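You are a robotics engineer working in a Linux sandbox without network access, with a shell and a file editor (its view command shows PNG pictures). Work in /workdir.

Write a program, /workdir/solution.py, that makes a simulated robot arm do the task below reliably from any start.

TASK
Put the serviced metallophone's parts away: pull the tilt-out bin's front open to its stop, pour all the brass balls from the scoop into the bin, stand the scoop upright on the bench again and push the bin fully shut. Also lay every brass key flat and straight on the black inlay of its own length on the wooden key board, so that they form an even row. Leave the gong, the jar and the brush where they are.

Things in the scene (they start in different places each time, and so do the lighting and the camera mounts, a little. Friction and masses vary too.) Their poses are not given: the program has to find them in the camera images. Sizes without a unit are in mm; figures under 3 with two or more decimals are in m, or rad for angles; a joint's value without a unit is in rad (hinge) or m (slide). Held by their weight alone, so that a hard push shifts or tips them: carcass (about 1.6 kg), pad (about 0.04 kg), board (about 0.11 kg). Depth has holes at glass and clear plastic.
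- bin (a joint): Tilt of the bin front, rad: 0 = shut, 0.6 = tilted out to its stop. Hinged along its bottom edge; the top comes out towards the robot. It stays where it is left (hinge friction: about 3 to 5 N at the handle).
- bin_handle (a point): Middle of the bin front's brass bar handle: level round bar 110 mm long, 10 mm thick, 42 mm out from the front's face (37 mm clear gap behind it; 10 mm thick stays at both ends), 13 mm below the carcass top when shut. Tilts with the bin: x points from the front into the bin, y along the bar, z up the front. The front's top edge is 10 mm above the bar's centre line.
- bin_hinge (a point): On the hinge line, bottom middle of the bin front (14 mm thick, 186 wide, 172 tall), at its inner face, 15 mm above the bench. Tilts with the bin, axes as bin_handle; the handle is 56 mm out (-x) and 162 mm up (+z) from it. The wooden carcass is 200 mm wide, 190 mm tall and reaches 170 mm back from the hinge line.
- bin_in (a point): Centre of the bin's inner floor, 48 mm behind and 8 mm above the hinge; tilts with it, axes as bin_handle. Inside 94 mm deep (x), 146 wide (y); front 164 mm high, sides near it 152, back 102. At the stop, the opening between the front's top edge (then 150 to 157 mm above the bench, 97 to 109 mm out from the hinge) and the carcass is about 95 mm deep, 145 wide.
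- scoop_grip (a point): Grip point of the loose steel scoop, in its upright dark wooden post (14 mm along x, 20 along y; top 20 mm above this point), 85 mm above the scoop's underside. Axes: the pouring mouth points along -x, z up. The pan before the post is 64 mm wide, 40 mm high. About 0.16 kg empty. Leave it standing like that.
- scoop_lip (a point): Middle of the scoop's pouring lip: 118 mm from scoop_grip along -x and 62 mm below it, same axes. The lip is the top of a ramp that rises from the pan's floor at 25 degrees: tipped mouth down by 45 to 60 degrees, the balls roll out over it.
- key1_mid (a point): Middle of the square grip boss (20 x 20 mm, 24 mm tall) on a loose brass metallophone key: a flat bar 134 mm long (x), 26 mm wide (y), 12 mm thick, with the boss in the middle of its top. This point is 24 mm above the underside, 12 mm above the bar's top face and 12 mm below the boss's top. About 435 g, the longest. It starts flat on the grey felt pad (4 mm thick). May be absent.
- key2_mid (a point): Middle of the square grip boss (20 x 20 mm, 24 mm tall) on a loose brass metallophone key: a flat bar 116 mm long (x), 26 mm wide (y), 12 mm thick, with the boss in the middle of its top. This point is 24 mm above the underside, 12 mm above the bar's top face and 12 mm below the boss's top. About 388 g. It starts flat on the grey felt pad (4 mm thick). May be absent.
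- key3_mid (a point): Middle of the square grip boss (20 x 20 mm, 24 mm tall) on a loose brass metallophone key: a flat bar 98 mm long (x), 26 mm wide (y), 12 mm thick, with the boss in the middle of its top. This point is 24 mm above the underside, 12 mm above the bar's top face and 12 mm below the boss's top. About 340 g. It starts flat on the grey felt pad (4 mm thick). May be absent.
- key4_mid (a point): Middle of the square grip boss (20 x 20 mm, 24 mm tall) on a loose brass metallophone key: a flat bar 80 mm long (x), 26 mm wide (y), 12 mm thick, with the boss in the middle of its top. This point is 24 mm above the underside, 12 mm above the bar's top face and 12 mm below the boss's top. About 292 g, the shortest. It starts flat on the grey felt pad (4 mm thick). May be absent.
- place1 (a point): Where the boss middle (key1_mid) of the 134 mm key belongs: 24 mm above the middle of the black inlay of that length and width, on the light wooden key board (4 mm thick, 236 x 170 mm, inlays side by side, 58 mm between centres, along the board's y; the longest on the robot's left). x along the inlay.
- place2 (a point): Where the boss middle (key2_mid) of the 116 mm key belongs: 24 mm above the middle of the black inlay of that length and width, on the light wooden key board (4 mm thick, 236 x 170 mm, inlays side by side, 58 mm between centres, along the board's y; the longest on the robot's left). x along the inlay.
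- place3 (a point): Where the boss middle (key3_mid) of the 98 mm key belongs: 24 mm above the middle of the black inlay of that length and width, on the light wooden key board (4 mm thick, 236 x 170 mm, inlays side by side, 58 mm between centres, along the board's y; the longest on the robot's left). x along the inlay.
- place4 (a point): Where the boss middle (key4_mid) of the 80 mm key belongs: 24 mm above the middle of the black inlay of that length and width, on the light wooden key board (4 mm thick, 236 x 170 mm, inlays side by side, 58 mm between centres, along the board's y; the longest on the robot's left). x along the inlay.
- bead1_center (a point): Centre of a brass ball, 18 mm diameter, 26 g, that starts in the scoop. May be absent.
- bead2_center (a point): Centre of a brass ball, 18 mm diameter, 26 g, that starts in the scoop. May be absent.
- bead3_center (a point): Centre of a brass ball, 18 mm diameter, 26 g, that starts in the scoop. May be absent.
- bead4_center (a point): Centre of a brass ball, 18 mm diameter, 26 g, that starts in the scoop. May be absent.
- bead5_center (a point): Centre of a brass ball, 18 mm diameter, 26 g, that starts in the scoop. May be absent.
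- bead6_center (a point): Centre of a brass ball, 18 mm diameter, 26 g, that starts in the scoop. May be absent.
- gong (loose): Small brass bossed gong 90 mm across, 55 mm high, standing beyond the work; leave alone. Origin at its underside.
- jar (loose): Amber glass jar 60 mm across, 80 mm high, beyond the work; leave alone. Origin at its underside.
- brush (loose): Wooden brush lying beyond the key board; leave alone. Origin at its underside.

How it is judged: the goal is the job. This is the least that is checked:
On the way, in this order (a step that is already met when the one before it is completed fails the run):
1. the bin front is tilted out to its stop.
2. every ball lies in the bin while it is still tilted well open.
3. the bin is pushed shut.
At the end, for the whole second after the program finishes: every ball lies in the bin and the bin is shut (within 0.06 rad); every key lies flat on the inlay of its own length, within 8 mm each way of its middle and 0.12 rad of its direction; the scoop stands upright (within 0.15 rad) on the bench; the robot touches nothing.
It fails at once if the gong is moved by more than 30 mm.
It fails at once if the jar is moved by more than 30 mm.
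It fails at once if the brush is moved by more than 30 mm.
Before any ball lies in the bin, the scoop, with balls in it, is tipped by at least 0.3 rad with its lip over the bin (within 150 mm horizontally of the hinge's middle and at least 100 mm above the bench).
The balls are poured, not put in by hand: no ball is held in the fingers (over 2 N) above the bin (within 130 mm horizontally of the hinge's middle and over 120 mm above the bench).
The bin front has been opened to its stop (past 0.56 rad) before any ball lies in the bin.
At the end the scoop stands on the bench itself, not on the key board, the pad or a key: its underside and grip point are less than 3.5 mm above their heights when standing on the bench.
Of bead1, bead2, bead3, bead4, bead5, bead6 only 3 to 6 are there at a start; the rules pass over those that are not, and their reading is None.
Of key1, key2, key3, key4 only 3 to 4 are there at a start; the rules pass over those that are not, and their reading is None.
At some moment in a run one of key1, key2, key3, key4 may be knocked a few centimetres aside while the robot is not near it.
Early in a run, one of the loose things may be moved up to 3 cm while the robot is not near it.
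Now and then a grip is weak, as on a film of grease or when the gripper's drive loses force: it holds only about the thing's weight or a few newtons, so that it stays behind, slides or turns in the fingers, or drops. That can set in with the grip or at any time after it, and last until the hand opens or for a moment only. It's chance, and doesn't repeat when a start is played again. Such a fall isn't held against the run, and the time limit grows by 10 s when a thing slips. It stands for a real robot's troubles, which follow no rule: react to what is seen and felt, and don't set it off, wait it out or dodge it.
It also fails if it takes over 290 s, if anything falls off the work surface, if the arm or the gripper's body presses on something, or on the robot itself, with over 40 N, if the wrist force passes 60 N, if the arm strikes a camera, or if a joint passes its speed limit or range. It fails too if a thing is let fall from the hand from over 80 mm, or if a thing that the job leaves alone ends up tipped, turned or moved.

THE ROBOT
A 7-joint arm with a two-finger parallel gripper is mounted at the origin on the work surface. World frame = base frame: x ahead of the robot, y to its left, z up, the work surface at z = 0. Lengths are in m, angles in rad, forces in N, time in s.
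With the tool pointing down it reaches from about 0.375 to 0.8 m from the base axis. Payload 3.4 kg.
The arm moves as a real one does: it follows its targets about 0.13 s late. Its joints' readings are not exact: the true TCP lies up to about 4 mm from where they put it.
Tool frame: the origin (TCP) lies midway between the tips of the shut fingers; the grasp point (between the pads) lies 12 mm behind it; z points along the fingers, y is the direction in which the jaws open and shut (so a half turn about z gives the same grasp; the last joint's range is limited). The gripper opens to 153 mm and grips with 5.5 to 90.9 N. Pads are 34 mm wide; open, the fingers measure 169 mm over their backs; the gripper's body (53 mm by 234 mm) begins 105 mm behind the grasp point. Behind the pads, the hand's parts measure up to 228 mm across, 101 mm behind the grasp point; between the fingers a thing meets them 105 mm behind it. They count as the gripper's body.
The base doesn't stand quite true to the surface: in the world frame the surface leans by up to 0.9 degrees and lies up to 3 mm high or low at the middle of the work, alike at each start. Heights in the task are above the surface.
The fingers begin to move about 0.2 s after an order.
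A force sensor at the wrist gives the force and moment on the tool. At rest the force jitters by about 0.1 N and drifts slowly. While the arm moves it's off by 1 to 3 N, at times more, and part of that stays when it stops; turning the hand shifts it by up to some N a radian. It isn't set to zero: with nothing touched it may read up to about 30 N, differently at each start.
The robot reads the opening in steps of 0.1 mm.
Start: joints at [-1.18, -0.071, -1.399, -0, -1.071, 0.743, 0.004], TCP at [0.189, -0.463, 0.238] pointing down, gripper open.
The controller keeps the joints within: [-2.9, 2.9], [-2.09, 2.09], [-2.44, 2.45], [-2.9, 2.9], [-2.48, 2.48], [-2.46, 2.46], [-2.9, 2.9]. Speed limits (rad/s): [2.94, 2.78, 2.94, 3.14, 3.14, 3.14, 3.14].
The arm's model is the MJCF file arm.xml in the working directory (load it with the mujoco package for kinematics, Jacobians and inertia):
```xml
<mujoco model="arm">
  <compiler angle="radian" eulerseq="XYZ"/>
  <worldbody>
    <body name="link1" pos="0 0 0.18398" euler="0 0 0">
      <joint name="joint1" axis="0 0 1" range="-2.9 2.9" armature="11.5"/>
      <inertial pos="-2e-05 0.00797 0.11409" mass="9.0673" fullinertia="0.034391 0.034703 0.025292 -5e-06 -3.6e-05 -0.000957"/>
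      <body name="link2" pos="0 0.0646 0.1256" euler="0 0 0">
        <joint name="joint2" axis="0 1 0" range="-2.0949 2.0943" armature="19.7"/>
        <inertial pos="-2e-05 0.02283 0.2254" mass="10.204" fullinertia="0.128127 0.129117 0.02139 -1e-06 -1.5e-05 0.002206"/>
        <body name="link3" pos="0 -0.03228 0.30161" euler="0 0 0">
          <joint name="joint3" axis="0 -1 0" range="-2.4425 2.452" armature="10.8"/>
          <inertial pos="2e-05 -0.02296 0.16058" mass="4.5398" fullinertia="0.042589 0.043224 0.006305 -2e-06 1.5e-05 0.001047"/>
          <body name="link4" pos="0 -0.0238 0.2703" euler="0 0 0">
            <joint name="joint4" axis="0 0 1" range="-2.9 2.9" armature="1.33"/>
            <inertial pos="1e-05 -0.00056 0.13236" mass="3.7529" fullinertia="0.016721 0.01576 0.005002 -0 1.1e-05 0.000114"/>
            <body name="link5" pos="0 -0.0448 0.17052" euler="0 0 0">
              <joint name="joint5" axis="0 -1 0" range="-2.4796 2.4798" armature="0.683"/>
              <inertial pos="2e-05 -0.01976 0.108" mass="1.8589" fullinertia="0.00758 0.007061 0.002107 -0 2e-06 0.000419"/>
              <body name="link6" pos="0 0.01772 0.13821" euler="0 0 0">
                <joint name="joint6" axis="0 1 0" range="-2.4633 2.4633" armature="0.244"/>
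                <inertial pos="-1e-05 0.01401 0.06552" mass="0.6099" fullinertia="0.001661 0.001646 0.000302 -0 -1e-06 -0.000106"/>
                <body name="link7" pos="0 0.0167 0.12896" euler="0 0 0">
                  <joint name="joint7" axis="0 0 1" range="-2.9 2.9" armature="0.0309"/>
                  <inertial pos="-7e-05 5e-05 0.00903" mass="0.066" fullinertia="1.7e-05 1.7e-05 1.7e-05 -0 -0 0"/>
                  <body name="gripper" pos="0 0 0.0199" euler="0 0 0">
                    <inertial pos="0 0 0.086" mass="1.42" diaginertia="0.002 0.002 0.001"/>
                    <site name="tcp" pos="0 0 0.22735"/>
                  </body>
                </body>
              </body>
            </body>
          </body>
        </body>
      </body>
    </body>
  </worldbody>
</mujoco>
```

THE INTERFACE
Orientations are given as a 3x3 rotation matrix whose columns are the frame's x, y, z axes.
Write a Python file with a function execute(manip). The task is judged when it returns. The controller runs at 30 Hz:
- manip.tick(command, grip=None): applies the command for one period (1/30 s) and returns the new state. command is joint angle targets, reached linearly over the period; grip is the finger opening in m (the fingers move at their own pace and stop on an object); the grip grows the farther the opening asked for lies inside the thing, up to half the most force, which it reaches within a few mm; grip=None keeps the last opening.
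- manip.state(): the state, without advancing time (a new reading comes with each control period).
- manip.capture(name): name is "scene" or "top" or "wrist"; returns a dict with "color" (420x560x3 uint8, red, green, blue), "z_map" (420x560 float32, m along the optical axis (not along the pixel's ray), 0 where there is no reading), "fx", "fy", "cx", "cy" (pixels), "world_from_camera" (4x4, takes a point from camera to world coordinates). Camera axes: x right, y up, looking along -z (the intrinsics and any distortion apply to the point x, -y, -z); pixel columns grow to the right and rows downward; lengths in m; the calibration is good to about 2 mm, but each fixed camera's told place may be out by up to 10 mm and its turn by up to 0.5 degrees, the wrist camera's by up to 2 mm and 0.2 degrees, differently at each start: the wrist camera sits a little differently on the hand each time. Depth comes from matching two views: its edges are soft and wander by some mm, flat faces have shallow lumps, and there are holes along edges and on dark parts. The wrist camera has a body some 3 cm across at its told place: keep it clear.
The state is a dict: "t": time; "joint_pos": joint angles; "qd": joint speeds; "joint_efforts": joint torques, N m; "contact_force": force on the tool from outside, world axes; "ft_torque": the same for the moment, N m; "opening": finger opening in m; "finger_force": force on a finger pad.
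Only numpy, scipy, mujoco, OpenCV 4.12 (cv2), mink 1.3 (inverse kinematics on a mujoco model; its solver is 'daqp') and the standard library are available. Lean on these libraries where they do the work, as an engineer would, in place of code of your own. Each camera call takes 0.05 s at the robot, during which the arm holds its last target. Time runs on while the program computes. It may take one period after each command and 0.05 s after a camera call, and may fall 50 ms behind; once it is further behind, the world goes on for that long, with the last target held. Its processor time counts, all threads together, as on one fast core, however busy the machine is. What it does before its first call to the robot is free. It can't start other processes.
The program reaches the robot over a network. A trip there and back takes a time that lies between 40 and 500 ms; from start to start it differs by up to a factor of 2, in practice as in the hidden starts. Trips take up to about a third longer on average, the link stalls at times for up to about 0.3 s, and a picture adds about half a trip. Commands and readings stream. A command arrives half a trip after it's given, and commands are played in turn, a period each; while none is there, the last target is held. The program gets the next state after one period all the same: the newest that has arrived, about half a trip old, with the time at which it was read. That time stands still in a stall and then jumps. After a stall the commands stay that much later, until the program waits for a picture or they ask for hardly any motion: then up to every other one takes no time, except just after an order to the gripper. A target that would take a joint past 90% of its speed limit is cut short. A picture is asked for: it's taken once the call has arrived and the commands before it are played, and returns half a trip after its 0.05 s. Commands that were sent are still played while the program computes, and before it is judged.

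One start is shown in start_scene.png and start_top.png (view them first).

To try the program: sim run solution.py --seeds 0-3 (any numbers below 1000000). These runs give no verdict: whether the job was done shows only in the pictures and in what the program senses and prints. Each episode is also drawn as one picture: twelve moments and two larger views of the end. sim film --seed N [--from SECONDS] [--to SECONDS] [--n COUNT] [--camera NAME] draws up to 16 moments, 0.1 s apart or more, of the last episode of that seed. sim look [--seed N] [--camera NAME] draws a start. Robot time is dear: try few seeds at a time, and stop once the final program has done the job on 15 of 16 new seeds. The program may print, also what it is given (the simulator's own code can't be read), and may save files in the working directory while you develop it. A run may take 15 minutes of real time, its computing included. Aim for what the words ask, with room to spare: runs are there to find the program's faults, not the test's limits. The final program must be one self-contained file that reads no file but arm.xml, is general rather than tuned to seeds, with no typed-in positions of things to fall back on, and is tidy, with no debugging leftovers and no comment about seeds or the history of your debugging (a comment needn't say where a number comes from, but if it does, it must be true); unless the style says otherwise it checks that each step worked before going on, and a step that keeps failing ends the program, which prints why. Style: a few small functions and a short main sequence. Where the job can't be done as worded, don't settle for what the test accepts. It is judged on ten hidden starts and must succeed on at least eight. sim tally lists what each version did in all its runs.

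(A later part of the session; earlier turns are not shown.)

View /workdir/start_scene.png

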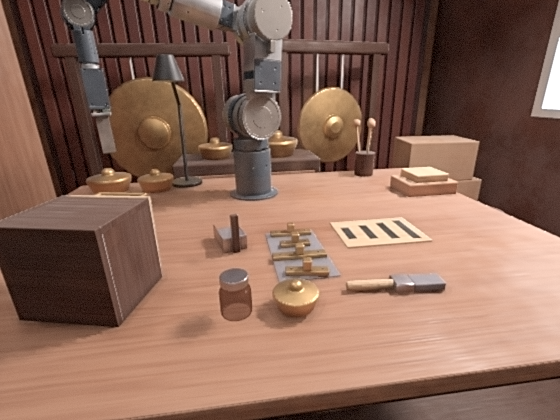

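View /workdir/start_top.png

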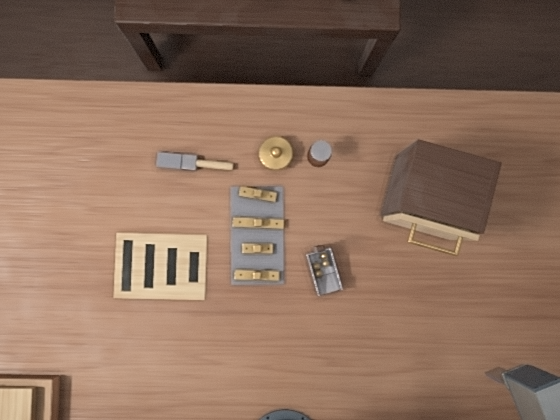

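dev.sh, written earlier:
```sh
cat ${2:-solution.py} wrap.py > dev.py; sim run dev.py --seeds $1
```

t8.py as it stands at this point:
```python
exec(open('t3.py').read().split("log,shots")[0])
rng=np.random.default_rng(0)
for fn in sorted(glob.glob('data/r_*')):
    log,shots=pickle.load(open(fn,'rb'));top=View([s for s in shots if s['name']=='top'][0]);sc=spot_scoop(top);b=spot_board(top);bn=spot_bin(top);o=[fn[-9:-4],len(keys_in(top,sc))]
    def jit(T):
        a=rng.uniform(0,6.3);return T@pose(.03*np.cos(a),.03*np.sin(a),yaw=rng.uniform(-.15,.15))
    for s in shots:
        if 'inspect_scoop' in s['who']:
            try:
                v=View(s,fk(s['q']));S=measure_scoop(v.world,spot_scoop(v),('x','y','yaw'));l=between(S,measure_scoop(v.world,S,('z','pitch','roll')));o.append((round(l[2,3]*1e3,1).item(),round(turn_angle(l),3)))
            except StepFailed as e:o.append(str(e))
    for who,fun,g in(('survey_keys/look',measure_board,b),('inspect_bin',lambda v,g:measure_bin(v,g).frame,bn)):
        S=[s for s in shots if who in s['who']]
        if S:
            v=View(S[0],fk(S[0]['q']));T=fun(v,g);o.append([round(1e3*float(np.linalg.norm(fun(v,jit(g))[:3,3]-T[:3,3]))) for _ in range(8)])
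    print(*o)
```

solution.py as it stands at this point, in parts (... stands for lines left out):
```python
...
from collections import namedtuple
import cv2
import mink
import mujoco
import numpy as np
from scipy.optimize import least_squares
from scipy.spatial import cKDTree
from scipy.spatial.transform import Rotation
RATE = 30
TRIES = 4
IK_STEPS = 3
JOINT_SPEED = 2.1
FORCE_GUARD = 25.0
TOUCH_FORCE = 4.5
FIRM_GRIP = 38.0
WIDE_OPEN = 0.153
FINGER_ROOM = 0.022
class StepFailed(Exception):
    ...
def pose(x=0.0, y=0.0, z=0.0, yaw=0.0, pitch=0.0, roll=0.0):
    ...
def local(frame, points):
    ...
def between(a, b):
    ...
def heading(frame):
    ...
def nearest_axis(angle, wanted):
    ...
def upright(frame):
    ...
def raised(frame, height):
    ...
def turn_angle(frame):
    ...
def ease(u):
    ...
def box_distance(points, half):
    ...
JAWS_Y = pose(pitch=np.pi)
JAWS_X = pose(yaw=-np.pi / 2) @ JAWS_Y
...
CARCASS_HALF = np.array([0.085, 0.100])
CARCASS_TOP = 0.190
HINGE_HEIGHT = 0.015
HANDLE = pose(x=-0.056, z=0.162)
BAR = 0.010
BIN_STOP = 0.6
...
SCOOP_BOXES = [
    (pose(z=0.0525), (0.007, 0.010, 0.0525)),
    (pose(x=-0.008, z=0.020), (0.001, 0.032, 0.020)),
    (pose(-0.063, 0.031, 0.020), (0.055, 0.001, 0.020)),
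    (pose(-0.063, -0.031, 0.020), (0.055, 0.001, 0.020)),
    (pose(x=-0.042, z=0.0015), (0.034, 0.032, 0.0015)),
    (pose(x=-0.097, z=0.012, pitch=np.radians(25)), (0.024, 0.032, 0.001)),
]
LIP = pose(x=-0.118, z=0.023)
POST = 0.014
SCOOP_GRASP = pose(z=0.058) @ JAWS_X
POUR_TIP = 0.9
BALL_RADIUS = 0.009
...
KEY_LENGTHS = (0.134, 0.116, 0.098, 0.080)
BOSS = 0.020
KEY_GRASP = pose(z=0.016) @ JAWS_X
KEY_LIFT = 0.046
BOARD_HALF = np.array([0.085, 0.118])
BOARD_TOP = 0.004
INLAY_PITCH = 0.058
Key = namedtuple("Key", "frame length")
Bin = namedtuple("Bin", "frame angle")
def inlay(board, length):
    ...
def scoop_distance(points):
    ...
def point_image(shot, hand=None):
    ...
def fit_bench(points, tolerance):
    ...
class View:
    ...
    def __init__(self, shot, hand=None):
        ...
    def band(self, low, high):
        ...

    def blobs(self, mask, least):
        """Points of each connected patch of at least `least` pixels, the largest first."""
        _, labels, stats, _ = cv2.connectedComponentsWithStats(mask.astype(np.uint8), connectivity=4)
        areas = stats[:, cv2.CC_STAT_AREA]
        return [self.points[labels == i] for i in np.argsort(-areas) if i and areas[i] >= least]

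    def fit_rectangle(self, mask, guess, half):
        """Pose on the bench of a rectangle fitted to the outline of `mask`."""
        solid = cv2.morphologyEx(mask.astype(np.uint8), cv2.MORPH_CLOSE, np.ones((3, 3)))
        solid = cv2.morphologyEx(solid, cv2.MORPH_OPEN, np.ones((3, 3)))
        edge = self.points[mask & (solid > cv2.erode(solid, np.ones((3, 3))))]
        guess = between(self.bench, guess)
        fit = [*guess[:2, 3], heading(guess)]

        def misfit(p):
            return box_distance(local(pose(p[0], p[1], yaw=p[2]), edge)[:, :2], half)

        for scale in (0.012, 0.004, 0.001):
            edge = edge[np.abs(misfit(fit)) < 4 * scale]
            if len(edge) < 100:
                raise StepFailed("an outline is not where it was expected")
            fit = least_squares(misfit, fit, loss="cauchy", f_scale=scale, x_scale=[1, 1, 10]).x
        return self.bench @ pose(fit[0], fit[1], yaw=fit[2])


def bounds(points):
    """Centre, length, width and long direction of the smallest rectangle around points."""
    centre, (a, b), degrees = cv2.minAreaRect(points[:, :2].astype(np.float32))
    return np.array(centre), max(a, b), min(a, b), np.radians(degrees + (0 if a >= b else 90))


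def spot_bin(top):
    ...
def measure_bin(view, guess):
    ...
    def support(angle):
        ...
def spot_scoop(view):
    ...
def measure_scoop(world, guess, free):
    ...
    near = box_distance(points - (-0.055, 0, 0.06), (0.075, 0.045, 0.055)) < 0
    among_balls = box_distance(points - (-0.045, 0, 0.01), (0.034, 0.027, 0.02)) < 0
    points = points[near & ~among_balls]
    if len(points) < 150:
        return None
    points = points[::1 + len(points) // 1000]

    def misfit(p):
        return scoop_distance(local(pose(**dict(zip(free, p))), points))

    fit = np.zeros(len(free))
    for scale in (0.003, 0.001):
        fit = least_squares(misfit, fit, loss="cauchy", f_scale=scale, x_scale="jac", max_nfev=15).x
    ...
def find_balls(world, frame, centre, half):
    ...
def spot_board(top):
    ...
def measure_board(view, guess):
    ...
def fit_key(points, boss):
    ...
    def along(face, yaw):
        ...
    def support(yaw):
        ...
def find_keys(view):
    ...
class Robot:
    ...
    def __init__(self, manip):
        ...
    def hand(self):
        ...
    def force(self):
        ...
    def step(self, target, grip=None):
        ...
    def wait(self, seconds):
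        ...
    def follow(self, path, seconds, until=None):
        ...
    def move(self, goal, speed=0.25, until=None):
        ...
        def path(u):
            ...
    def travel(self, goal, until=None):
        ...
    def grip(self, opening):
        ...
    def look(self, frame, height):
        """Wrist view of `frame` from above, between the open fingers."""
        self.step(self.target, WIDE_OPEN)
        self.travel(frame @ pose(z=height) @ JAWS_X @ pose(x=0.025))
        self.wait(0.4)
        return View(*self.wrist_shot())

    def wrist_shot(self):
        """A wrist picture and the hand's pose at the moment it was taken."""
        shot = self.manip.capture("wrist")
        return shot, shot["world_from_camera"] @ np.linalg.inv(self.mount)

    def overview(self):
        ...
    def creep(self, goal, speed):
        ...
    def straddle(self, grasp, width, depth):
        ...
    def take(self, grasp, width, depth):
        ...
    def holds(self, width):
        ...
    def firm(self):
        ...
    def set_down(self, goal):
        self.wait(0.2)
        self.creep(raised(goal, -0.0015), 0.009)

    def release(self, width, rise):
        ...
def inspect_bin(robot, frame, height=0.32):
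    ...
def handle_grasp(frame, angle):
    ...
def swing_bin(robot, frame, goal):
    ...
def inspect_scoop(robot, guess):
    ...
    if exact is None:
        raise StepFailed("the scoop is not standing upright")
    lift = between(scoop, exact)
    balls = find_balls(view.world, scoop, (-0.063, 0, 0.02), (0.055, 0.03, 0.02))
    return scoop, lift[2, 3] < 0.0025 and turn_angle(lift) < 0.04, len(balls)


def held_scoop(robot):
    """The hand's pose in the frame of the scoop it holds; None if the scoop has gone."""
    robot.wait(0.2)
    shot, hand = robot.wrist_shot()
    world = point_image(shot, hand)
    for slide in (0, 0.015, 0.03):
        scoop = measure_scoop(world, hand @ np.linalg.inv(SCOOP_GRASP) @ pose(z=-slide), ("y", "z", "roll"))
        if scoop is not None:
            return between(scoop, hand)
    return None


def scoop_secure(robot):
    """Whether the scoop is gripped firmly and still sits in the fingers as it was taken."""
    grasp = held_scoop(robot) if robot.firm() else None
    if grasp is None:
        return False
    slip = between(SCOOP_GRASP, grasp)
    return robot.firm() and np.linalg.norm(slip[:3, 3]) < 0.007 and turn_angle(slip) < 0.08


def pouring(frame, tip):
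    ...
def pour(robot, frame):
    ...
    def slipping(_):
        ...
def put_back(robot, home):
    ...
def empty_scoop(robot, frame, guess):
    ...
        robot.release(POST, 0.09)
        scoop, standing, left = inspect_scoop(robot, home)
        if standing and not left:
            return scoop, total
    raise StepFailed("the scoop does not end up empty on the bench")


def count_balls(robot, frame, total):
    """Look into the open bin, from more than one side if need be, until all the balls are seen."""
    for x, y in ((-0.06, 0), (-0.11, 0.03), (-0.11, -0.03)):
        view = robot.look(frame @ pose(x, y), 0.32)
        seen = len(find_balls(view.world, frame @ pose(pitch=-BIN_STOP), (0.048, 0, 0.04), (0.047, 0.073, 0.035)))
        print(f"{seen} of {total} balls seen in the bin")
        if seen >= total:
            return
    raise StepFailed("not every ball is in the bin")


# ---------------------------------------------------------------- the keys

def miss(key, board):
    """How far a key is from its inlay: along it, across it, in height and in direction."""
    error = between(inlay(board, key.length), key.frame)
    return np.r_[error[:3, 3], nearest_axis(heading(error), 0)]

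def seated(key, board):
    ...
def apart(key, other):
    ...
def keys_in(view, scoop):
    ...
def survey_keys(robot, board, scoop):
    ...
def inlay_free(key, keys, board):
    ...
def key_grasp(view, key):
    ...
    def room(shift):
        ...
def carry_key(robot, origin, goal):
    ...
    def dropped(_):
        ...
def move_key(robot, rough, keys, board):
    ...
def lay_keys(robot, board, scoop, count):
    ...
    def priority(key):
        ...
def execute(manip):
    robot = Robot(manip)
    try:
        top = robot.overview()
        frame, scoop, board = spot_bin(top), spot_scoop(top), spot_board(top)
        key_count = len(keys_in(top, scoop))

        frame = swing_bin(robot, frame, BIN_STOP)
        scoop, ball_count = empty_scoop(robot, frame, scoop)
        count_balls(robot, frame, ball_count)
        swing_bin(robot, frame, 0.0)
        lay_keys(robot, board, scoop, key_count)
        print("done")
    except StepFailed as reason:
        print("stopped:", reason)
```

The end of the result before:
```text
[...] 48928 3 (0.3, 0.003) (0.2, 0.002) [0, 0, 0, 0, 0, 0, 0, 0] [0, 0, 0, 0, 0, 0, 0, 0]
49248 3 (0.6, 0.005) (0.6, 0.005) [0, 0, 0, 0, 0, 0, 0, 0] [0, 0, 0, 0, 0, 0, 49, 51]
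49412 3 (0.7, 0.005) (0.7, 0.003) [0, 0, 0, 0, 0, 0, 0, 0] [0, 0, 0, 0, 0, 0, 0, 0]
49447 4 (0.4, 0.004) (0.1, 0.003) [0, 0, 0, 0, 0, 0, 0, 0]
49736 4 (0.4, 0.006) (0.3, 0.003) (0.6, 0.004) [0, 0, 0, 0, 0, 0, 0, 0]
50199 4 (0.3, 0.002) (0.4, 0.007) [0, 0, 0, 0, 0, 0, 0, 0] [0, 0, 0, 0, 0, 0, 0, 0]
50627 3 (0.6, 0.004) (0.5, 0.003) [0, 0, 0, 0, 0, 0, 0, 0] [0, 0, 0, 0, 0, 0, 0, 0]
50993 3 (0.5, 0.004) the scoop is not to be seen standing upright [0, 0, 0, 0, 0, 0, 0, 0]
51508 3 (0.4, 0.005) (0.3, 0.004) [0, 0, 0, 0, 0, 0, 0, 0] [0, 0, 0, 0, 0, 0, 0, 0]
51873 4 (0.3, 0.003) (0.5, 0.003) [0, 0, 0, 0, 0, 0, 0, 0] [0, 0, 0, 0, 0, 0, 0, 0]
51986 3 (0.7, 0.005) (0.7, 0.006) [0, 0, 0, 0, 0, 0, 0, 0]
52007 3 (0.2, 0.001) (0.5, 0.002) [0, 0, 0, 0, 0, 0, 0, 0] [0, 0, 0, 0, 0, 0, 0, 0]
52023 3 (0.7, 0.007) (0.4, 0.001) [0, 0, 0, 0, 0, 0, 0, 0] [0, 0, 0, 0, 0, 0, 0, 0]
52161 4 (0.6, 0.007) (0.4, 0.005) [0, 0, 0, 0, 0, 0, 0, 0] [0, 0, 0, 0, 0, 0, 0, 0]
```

```bash
cd /workdir; cat > e5.py <<'E'
exec(open('ed.py').read())
rep("for scale in (0.012, 0.004, 0.001):","for scale in (0.025, 0.01, 0.003, 0.001):")
cut("def held_scoop","def count_balls",'''def held_scoop(shot, hand):
    """The hand's pose in the frame of the scoop it holds; None if the scoop has gone."""
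    world = point_image(shot, hand)
    for slide in (0, 0.015, 0.03):
        scoop = measure_scoop(world, hand @ np.linalg.inv(SCOOP_GRASP) @ pose(z=-slide), ("y", "z", "roll"))
        if scoop is not None:
            return between(scoop, hand)
    return None


def secure_picture(robot):
    """A wrist picture, if the scoop is gripped firmly and still sits in the fingers as it was taken."""
    picture = robot.wrist_shot()
    grasp = held_scoop(*picture)
    if grasp is None or not robot.firm():
        return None
    slip = between(SCOOP_GRASP, grasp)
    return picture if np.linalg.norm(slip[:3, 3]) < 0.007 and turn_angle(slip) < 0.08 else None


def lifted(scoop, frame, height):
    """Hand pose on the scoop's way up or down, which slants away from the overhanging bin front."""
    rise = height - (scoop @ SCOOP_GRASP)[2, 3]
    return raised(pose(*frame[:3, 1] * max(rise - 0.02, 0) / 4) @ scoop @ SCOOP_GRASP, rise)


def pouring(frame, tip):
    """Hand pose that has the lip over the near side of the open bin, the mouth pointing along its width."""
    lip = pose(-0.05, 0.03, 0.185 - 0.025 * min(2 * tip / POUR_TIP, 1), yaw=np.pi / 2, pitch=-tip)
    return frame @ lip @ np.linalg.inv(LIP) @ SCOOP_GRASP


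def pour(robot, scoop, frame):
    """Carry the gripped scoop to the bin and tip it out; False if it slipped on the way there."""
    def slipping(_):
        return not robot.firm()

    beside = pouring(frame @ pose(x=-0.015), 0)
    if (robot.move(raised(robot.target, 0.02), speed=0.06, until=slipping) or not secure_picture(robot)
            or robot.move(lifted(scoop, frame, beside[2, 3]), until=slipping) or robot.move(beside, until=slipping)
            or not (picture := secure_picture(robot))):
        return False
    frame = measure_bin(View(*picture), frame).frame
    robot.move(pouring(frame, 0))
    robot.follow(lambda u: pouring(frame, POUR_TIP * ease(u)), 3.2)
    robot.wait(0.7)
    robot.follow(lambda u: pouring(frame, POUR_TIP * ease(1 - u)), 1.4)
    return True


def put_back(robot, home, frame):
    """Stand the scoop at `home`, allowing for any slip in the fingers."""
    robot.travel(lifted(home, frame, robot.target[2, 3]))
    robot.move(lifted(home, frame, min(robot.target[2, 3], (home @ SCOOP_GRASP)[2, 3] + 0.05)))
    grasp = held_scoop(*robot.wrist_shot())
    if grasp is not None:
        robot.move(raised(home @ grasp, 0.008), speed=0.08)
        robot.set_down(home @ grasp)


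def empty_scoop(robot, frame, guess):
    """Pour until the scoop stands empty on the bench; returns its frame and how many balls it held."""
    home, _, total = inspect_scoop(robot, guess)
    scoop = home
    for _ in range(TRIES + 1):
        poured = False
        if robot.take(scoop @ SCOOP_GRASP, POST, depth=0.047):
            poured = pour(robot, scoop, frame)
            if robot.holds(POST):
                put_back(robot, home, frame)
        robot.release(POST, 0.09)
        print("scoop", "poured" if poured else "slipped or was obstructed")
        scoop, standing, left = inspect_scoop(robot, home)
        if standing and not left:
            return scoop, total
    raise StepFailed("the scoop does not end up empty on the bench")


''')
rep('''        self.wait(0.4)
        return View(*self.wrist_shot())''','''        self.wait(0.2)
        return View(*self.wrist_shot())''')
rep('''was taken."""
        shot = self.manip''','''was taken."""
        self.wait(0.2)
        shot = self.manip''')
cut("def count_balls","# ---------------------------------------------------------------- the keys",'''def count_balls(robot, frame, total):
    """Look into the open bin, from more than one side if need be, until all the balls are seen."""
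    for x, y in ((-0.06, 0), (-0.11, 0.03), (-0.11, -0.03)):
        view = robot.look(frame @ pose(x, y), 0.32)
        frame, angle = measure_bin(view, frame)
        seen = len(find_balls(view.world, frame @ pose(pitch=-angle), (0.048, 0, 0.04), (0.047, 0.073, 0.035)))
        print(f"{seen} of {total} balls seen in the bin")
        if seen >= total:
            return frame
    raise StepFailed("not every ball is in the bin")


''')
rep("        count_balls(robot, frame, ball_count)","        frame = count_balls(robot, frame, ball_count)")
save()
E
python e5.py
cat > t9.py <<'E'
exec(open('t3.py').read().split("log,shots")[0])
rng=np.random.default_rng(0)
def jit(T,r=.03):
    a=rng.uniform(0,6.3);return T@pose(r*np.cos(a),r*np.sin(a),yaw=rng.uniform(-.1,.1))
for fn in sorted(glob.glob('data/r_*')):
    log,shots=pickle.load(open(fn,'rb'))
    b=spot_bin(View([s for s in shots if s['name']=='top'][0]))
    for s in shots:
        if 'inspect_bin' in s['who']: b=measure_bin(View(s,fk(s['q'])),b).frame
        if 'held' in s['who'] and .22<fk(s['q'])[2,3]<.26:
            v=View(s,fk(s['q']));t=time.time();B=measure_bin(v,b);t=time.time()-t
            print(fn[-9:-4],f(between(b,B.frame)),round(B.angle,2),round(t,2),[round(1e3*float(np.linalg.norm(measure_bin(v,jit(b)).frame[:3,3]-B.frame[:3,3]))) for _ in range(10)]);break
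E
python t9.py; python t8.py | sed 's/(.*)//'
```

```text
47823 ([-0.0177, 0.0013, -0.0006], [0.742, 0.001, 0.001]) 0.56 0.25 [0, 149, 0, 0, 66, 151, 86, 0, 152, 66]
48243 ([-0.0814, 0.0013, -0.0002], [0.011, 0.001, 0.002]) 0.13 0.16 [88, 149, 78, 88, 149, 78, 13, 122, 0, 78]
48431 ([-0.0096, -0.002, -0.0011], [0.849, -0.0, 0.003]) 0.58 0.28 [0, 0, 73, 73, 138, 108, 97, 73, 73, 73]
48928 ([-0.0692, 0.0031, -0.0004], [-0.038, -0.002, -0.001]) -0.03 0.12 [115, 97, 0, 51, 115, 51, 0, 0, 0, 80]
49248 ([-0.0812, 0.0013, -0.0005], [-0.004, 0.0, 0.0]) 0.12 0.09 [0, 0, 0, 0, 78, 87, 87, 87, 0, 87]
49412 ([-0.0147, 0.0022, -0.0009], [0.782, 0.003, 0.004]) 0.58 0.2 [68, 0, 68, 68, 155, 0, 1, 92, 109, 120]
49447 ([-0.0809, 0.0022, -0.0008], [0.003, -0.0, 0.002]) -0.03 0.08 [0, 71, 0, 76, 30, 0, 71, 0, 71, 71]
49736 ([-0.0821, 0.0018, -0.0006], [-0.011, -0.002, 0.001]) 0.1 0.08 [67, 23, 0, 85, 0, 85, 85, 0, 72, 72]
50199 ([-0.0813, 0.0036, -0.001], [-0.006, 0.002, 0.003]) 0.11 0.08 [24, 63, 63, 24, 117, 63, 0, 142, 63, 71]
50627 ([-0.0763, 0.0219, -0.0006], [-0.172, 0.001, 0.002]) -0.02 0.09 [99, 64, 64, 0, 64, 0, 183, 92, 92, 118]
51508 ([-0.0124, -0.0023, -0.0009], [0.757, -0.003, 0.004]) 0.57 0.18 [70, 118, 0, 109, 70, 70, 154, 154, 161, 86]
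51873 ([-0.0829, 0.0033, -0.0005], [-0.015, -0.003, 0.003]) 0.08 0.1 [88, 84, 46, 122, 69, 69, 0, 46, 0, 0]
51986 ([-0.082, 0.0026, -0.0007], [-0.008, 0.002, 0.002]) 0.1 0.09 [0, 128, 121, 0, 84, 0, 72, 0, 72, 0]
52007 ([-0.0029, 0.0011, -0.0007], [0.928, -0.005, 0.001]) 0.61 0.18 [135, 1, 81, 0, 0, 21, 21, 0, 150, 183]
52023 ([-0.0809, 0.0028, -0.0004], [0.003, -0.001, 0.001]) 0.09 0.08 [0, 75, 141, 0, 64, 122, 0, 0, 0, 64]
52161 ([-0.0818, 0.0044, -0.0012], [-0.014, 0.002, 0.004]) 0.12 0.09 [71, 87, 60, 0, 107, 0, 60, 60, 60, 0]
47823 3  [0, 0, 0, 0, 0, 0, 0, 0] [0, 0, 0, 0, 0, 0, 0, 0]
48243 4  [0, 0, 0, 0, 0, 0, 0, 0] [0, 0, 0, 0, 0, 0, 0, 0]
48431 4  [0, 0, 0, 0, 0, 0, 0, 0] [0, 0, 0, 0, 0, 0, 0, 0]
48928 3  [0, 0, 0, 0, 0, 0, 0, 0] [0, 0, 0, 0, 0, 0, 0, 0]
49248 3  [0, 0, 68, 0, 0, 0, 0, 0] [0, 0, 0, 0, 0, 0, 0, 141]
49412 3  [0, 0, 0, 0, 0, 0, 0, 0] [0, 0, 0, 0, 0, 0, 0, 0]
49447 4  [0, 0, 0, 0, 0, 0, 0, 0]
49736 4  [0, 0, 0, 0, 0, 0, 0, 0]
50199 4  [53, 0, 53, 53, 0, 0, 0, 0] [0, 0, 0, 0, 0, 0, 0, 0]
50627 3  [0, 0, 0, 0, 0, 0, 0, 0] [0, 0, 0, 0, 0, 0, 0, 0]
50993 3  the scoop is not to be seen standing upright [0, 0, 0, 0, 0, 0, 0, 0]
51508 3  [0, 0, 0, 0, 0, 0, 0, 0] [0, 0, 0, 0, 0, 0, 0, 0]
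51873 4  [0, 0, 0, 0, 0, 0, 0, 0] [0, 0, 0, 0, 0, 0, 0, 0]
51986 3  [0, 0, 0, 0, 0, 0, 0, 0]
52007 3  [0, 0, 0, 0, 0, 0, 0, 0] [0, 0, 0, 0, 0, 0, 0, 0]
52023 3  [0, 0, 0, 0, 0, 0, 0, 0] [0, 0, 0, 0, 0, 0, 0, 0]
52161 4  [0, 0, 0, 0, 0, 0, 0, 0] [0, 0, 0, 0, 0, 0, 0, 0]
```

```bash
cd /workdir; cat > e6.py <<'E'
exec(open('ed.py').read())
cut("    def fit_rectangle","        def misfit",'''    def fit_rectangle(self, mask, guess, half):
        """Pose on the bench of a rectangle fitted to the outline of the patch of `mask` that covers `guess`."""
        guess = between(self.bench, guess)
        solid = cv2.morphologyEx(mask.astype(np.uint8), cv2.MORPH_CLOSE, np.ones((3, 3)))
        _, labels = cv2.connectedComponents(cv2.morphologyEx(solid, cv2.MORPH_OPEN, np.ones((5, 5))))
        covering = labels[(box_distance(local(guess, self.points)[..., :2], half) < 0) & (labels > 0)]
        patch = (labels == np.bincount(covering, minlength=2)[1:].argmax() + 1).astype(np.uint8)
        edge = self.points[mask & (patch > cv2.erode(patch, np.ones((3, 3))))]
        fit = [*guess[:2, 3], heading(guess)]

''')
rep("(0.025, 0.01, 0.003, 0.001)","(0.015, 0.005, 0.001)")
save()
E
python e6.py; python t9.py; python t8.py | sed 's/(.*)//'
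```

```text
47823 ([0.0012, 0.002, -0.0007], [-0.006, 0.001, -0.001]) 0.6 0.14 [0, 0, 0, 0, 0, 0, 168, 0, 0, 0]
48243 ([-0.0007, 0.0028, -0.0003], [-0.002, 0.001, 0.002]) 0.61 0.17 [0, 0, 0, 0, 0, 0, 0, 0, 0, 168]
48431 ([0.0025, 0.0023, -0.0011], [-0.002, 0.002, 0.002]) 0.6 0.13 [0, 0, 0, 0, 0, 0, 177, 0, 0, 0]
48928 ([0.0016, -0.0014, -0.0002], [-0.001, -0.002, -0.001]) 0.6 0.14 [0, 0, 0, 0, 0, 0, 0, 0, 0, 0]
49248 ([0.0003, 0.0007, -0.0005], [0.001, 0.0, 0.0]) 0.61 0.13 [0, 0, 0, 0, 0, 0, 0, 0, 0, 0]
49412 ([-0.0013, 0.0034, -0.001], [-0.004, 0.005, 0.0]) 0.6 0.14 [0, 0, 0, 0, 0, 0, 0, 0, 168, 169]
49447 ([0.0037, 0.0025, -0.0008], [0.002, -0.0, 0.002]) 0.6 0.2 [0, 0, 0, 0, 0, 0, 0, 0, 0, 0]
49736 ([0.0011, 0.0007, -0.0005], [-0.007, -0.002, 0.001]) 0.6 0.22 [0, 0, 0, 0, 0, 0, 0, 0, 0, 168]
50199 ([0.0012, 0.0029, -0.0012], [-0.002, 0.002, 0.003]) 0.6 0.14 [0, 0, 0, 0, 0, 0, 0, 0, 0, 0]
50627 ([0.0002, 0.0007, -0.0006], [-0.005, 0.0, 0.002]) 0.6 0.13 [0, 0, 0, 0, 0, 0, 0, 0, 0, 0]
51508 ([0.0016, 0.0018, -0.0009], [-0.004, 0.001, 0.004]) 0.6 0.14 [0, 0, 0, 0, 0, 0, 0, 0, 0, 0]
51873 ([0.0035, 0.0014, -0.0002], [-0.002, -0.003, 0.003]) 0.61 0.14 [0, 0, 0, 0, 0, 0, 0, 0, 0, 0]
51986 ([0.0017, 0.0016, -0.0008], [-0.003, 0.002, 0.002]) 0.6 0.13 [0, 0, 0, 0, 0, 0, 0, 0, 168, 0]
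52007 ([0.0004, 0.0037, -0.0007], [-0.007, -0.002, 0.005]) 0.6 0.14 [0, 0, 0, 0, 0, 0, 0, 0, 0, 0]
52023 ([0.0026, 0.0034, -0.0003], [-0.004, -0.001, 0.001]) 0.6 0.14 [0, 0, 0, 0, 0, 0, 0, 0, 0, 0]
52161 ([-0.0005, 0.0026, -0.0013], [-0.003, 0.002, 0.004]) 0.6 0.14 [0, 0, 0, 0, 0, 0, 0, 0, 0, 0]
47823 3  [0, 0, 0, 0, 0, 0, 0, 0] [0, 0, 0, 0, 0, 0, 0, 0]
48243 4  [0, 0, 0, 0, 0, 0, 0, 0] [0, 0, 0, 0, 0, 0, 0, 0]
48431 4  [0, 0, 0, 0, 0, 0, 0, 0] [0, 0, 0, 0, 0, 0, 0, 0]
48928 3  [0, 0, 0, 0, 0, 0, 0, 0] [0, 0, 0, 0, 0, 0, 0, 0]
49248 3  [0, 0, 0, 0, 0, 0, 0, 0] [0, 0, 0, 0, 0, 0, 0, 50]
49412 3  [0, 0, 0, 0, 0, 0, 0, 0] [0, 0, 0, 0, 0, 0, 0, 0]
49447 4  [0, 0, 0, 0, 0, 0, 0, 0]
49736 4  [0, 0, 0, 0, 0, 0, 0, 0]
50199 4  [0, 0, 0, 0, 0, 0, 0, 0] [0, 0, 0, 0, 0, 0, 0, 0]
50627 3  [0, 0, 0, 0, 0, 0, 0, 0] [0, 0, 0, 0, 0, 0, 0, 0]
50993 3  the scoop is not to be seen standing upright [0, 0, 0, 0, 0, 0, 0, 0]
51508 3  [0, 0, 0, 0, 0, 0, 0, 0] [0, 0, 0, 0, 0, 0, 0, 0]
51873 4  [0, 0, 0, 0, 0, 0, 0, 0] [0, 0, 0, 0, 0, 0, 0, 0]
51986 3  [0, 0, 0, 0, 0, 0, 0, 0]
52007 3  [0, 0, 0, 0, 0, 0, 0, 0] [0, 0, 0, 0, 0, 0, 0, 0]
52023 3  [0, 0, 0, 0, 0, 0, 0, 0] [0, 0, 0, 0, 0, 0, 0, 0]
52161 4  [0, 0, 0, 0, 0, 0, 0, 0] [0, 0, 0, 0, 0, 0, 0, 0]
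```

```bash
cd /workdir; cat > e7.py <<'E'
exec(open('ed.py').read())
cut("        guess = between(self.bench, guess)\n        solid","def bounds",'''        guess = upright(between(self.bench, guess))
        points = local(guess, self.points)
        solid = cv2.morphologyEx(mask.astype(np.uint8), cv2.MORPH_CLOSE, np.ones((3, 3)))
        _, labels = cv2.connectedComponents(cv2.morphologyEx(solid, cv2.MORPH_OPEN, np.ones((5, 5))))
        covering = labels[box_distance(points[..., :2], half) < 0]
        patch = (labels == np.bincount(covering, minlength=2)[1:].argmax() + 1).astype(np.uint8)
        edge = points[mask & (patch > cv2.erode(patch, np.ones((3, 3))))]

        def misfit(p):
            return box_distance(local(pose(p[0], p[1], yaw=p[2]), edge)[:, :2], half)

        fit = np.zeros(3)
        for scale in (0.015, 0.005, 0.001):
            edge = edge[np.abs(misfit(fit)) < 4 * scale]
            if len(edge) < 100:
                raise StepFailed("an outline is not where it was expected")
            fit = least_squares(misfit, fit, loss="cauchy", f_scale=scale, x_scale=[0.005, 0.005, 0.03]).x
        return self.bench @ guess @ pose(fit[0], fit[1], -guess[2, 3], yaw=fit[2])


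''')
save()
E
python e7.py; python t9.py; python t8.py | sed 's/(.*)//'
```

```text
47823 ([0.0012, 0.002, -0.0007], [-0.006, 0.001, -0.001]) 0.6 0.14 [0, 0, 0, 0, 0, 0, 0, 0, 0, 0]
48243 ([-0.0007, 0.0028, -0.0003], [-0.002, 0.001, 0.002]) 0.61 0.14 [0, 0, 0, 0, 0, 0, 0, 0, 0, 0]
48431 ([0.0025, 0.0023, -0.0011], [-0.002, 0.002, 0.002]) 0.6 0.13 [0, 0, 0, 0, 0, 0, 0, 0, 0, 0]
48928 ([0.0016, -0.0014, -0.0002], [-0.001, -0.002, -0.001]) 0.6 0.14 [0, 0, 0, 0, 0, 0, 0, 0, 0, 0]
49248 ([0.0003, 0.0007, -0.0005], [0.001, 0.0, 0.0]) 0.61 0.14 [0, 0, 0, 0, 0, 0, 0, 0, 0, 0]
49412 ([-0.0013, 0.0034, -0.001], [-0.004, 0.005, 0.0]) 0.6 0.14 [0, 0, 0, 0, 0, 0, 0, 0, 0, 0]
49447 ([0.0037, 0.0025, -0.0008], [0.002, -0.0, 0.002]) 0.6 0.14 [0, 0, 0, 0, 0, 0, 0, 0, 0, 0]
49736 ([0.0011, 0.0007, -0.0005], [-0.007, -0.002, 0.001]) 0.6 0.14 [0, 0, 0, 0, 0, 0, 0, 0, 0, 0]
50199 ([0.0012, 0.0029, -0.0012], [-0.002, 0.002, 0.003]) 0.6 0.13 [0, 0, 0, 0, 0, 0, 0, 0, 0, 0]
50627 ([0.0002, 0.0007, -0.0006], [-0.005, 0.0, 0.002]) 0.6 0.13 [0, 0, 0, 0, 0, 0, 0, 0, 0, 0]
51508 ([0.0016, 0.0018, -0.0009], [-0.004, 0.001, 0.004]) 0.6 0.2 [0, 0, 0, 0, 0, 0, 0, 0, 0, 0]
51873 ([0.0035, 0.0014, -0.0002], [-0.002, -0.003, 0.003]) 0.61 0.14 [0, 0, 0, 0, 0, 0, 0, 0, 0, 0]
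51986 ([0.0017, 0.0016, -0.0008], [-0.003, 0.002, 0.002]) 0.6 0.16 [0, 0, 0, 0, 0, 0, 0, 0, 0, 0]
52007 ([0.0004, 0.0037, -0.0007], [-0.007, -0.002, 0.005]) 0.6 0.14 [0, 0, 0, 0, 0, 0, 0, 0, 0, 0]
52023 ([0.0026, 0.0034, -0.0003], [-0.004, -0.001, 0.001]) 0.6 0.13 [0, 0, 0, 0, 0, 0, 0, 0, 0, 0]
52161 ([-0.0005, 0.0026, -0.0013], [-0.003, 0.002, 0.004]) 0.6 0.14 [0, 0, 0, 0, 0, 0, 0, 0, 0, 0]
47823 3  [0, 0, 0, 0, 0, 0, 0, 0] [0, 0, 0, 0, 0, 0, 0, 0]
48243 4  [0, 0, 0, 0, 0, 0, 0, 0] [0, 0, 0, 0, 0, 0, 0, 0]
48431 4  [0, 0, 0, 0, 0, 0, 0, 0] [0, 0, 0, 0, 0, 0, 0, 0]
48928 3  [0, 0, 0, 0, 0, 0, 0, 0] [0, 0, 0, 0, 0, 0, 0, 0]
49248 3  [0, 0, 0, 0, 0, 0, 0, 0] [0, 0, 0, 0, 0, 0, 0, 50]
49412 3  [0, 0, 0, 0, 0, 0, 0, 0] [0, 0, 0, 0, 0, 0, 0, 0]
49447 4  [0, 0, 0, 0, 0, 0, 0, 0]
49736 4  [0, 0, 0, 0, 0, 0, 0, 0]
50199 4  [0, 0, 0, 0, 0, 0, 0, 0] [0, 0, 0, 0, 0, 0, 0, 0]
50627 3  [0, 0, 0, 0, 0, 0, 0, 0] [0, 0, 0, 0, 0, 0, 0, 0]
50993 3  the scoop is not to be seen standing upright [0, 0, 0, 0, 0, 0, 0, 0]
51508 3  [0, 0, 0, 0, 0, 0, 0, 0] [0, 0, 0, 0, 0, 0, 0, 0]
51873 4  [0, 0, 0, 0, 0, 0, 0, 0] [0, 0, 0, 0, 0, 0, 0, 0]
51986 3  [0, 0, 0, 0, 0, 0, 0, 0]
52007 3  [0, 0, 0, 0, 0, 0, 0, 0] [0, 0, 0, 0, 0, 0, 0, 0]
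52023 3  [0, 0, 0, 0, 0, 0, 0, 0] [0, 0, 0, 0, 0, 0, 0, 0]
52161 4  [0, 0, 0, 0, 0, 0, 0, 0] [0, 0, 0, 0, 0, 0, 0, 0]
```

```bash
cd /workdir; (cat solution.py; echo "WIDTH=.020;DELAYS={'48243':1.4,'52161':1.35,'50627':2.1}
"; cat inj.py) > inj_sol.py; sh dev.sh 1,10,18 inj_sol.py
```

```text
seed 1: ran (54.81 s, 1.95 s of it while the program computed)
  peaks (forces smoothed over 0.04 s; joint_speed as a share of its limit): {'wrist_N': 7.0, 'joint_speed': 0.48}
  printed:
    delay 1.4
    bin front at 0.525 rad
    bin front at 0.530 rad
    bin front at 0.525 rad
    bin front at 0.520 rad
    stopped: the bin front does not go to 0.6 rad
    tag 48243
seed 10: ran (54.13 s, 1.9 s of it while the program computed)
  peaks (forces smoothed over 0.04 s; joint_speed as a share of its limit): {'wrist_N': 6.81, 'joint_speed': 0.58}
  printed:
    delay 1.35
    bin front at 0.545 rad
    bin front at 0.550 rad
    bin front at 0.545 rad
    bin front at 0.535 rad
    stopped: the bin front does not go to 0.6 rad
    tag 52161
seed 18: ran (135.34 s, 3.92 s of it while the program computed)
  peaks (forces smoothed over 0.04 s; joint_speed as a share of its limit): {'wrist_N': 14.22, 'joint_speed': 0.58}
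  printed:
    delay 2.1
    bin front at 0.600 rad
    scoop poured
    5 of 5 balls seen in the bin
    bin front at 0.000 rad
    loosened at 74.9667
    134 mm key laid
    134 mm key laid
    116 mm key laid
    98 mm key laid
    3 keys on their inlays, within 1.1 mm and 0.007 rad
    done
    WEAK at 75.28 after 2.43 lay_keys/move_key/carry_key/move/follow/step/tick [(0.0, 21.0), (0.0, 21.9), (0.0, 22.0), (0.0, 22.0), (0.0, 22.0), (0.0, 22.0), (0.0, 18.4), (0.0, 10.5), (0.0, 10.1), (0.0, 10.1), (0.0, 10.1), (0.0, 10.1)]
    tag 50627
seed 1 drawn, picture: /workdir/pics/film_32_1.png
seed 10 drawn, picture: /workdir/pics/film_32_10.png
seed 18 drawn, picture: /workdir/pics/film_32_18.png
3 run
```

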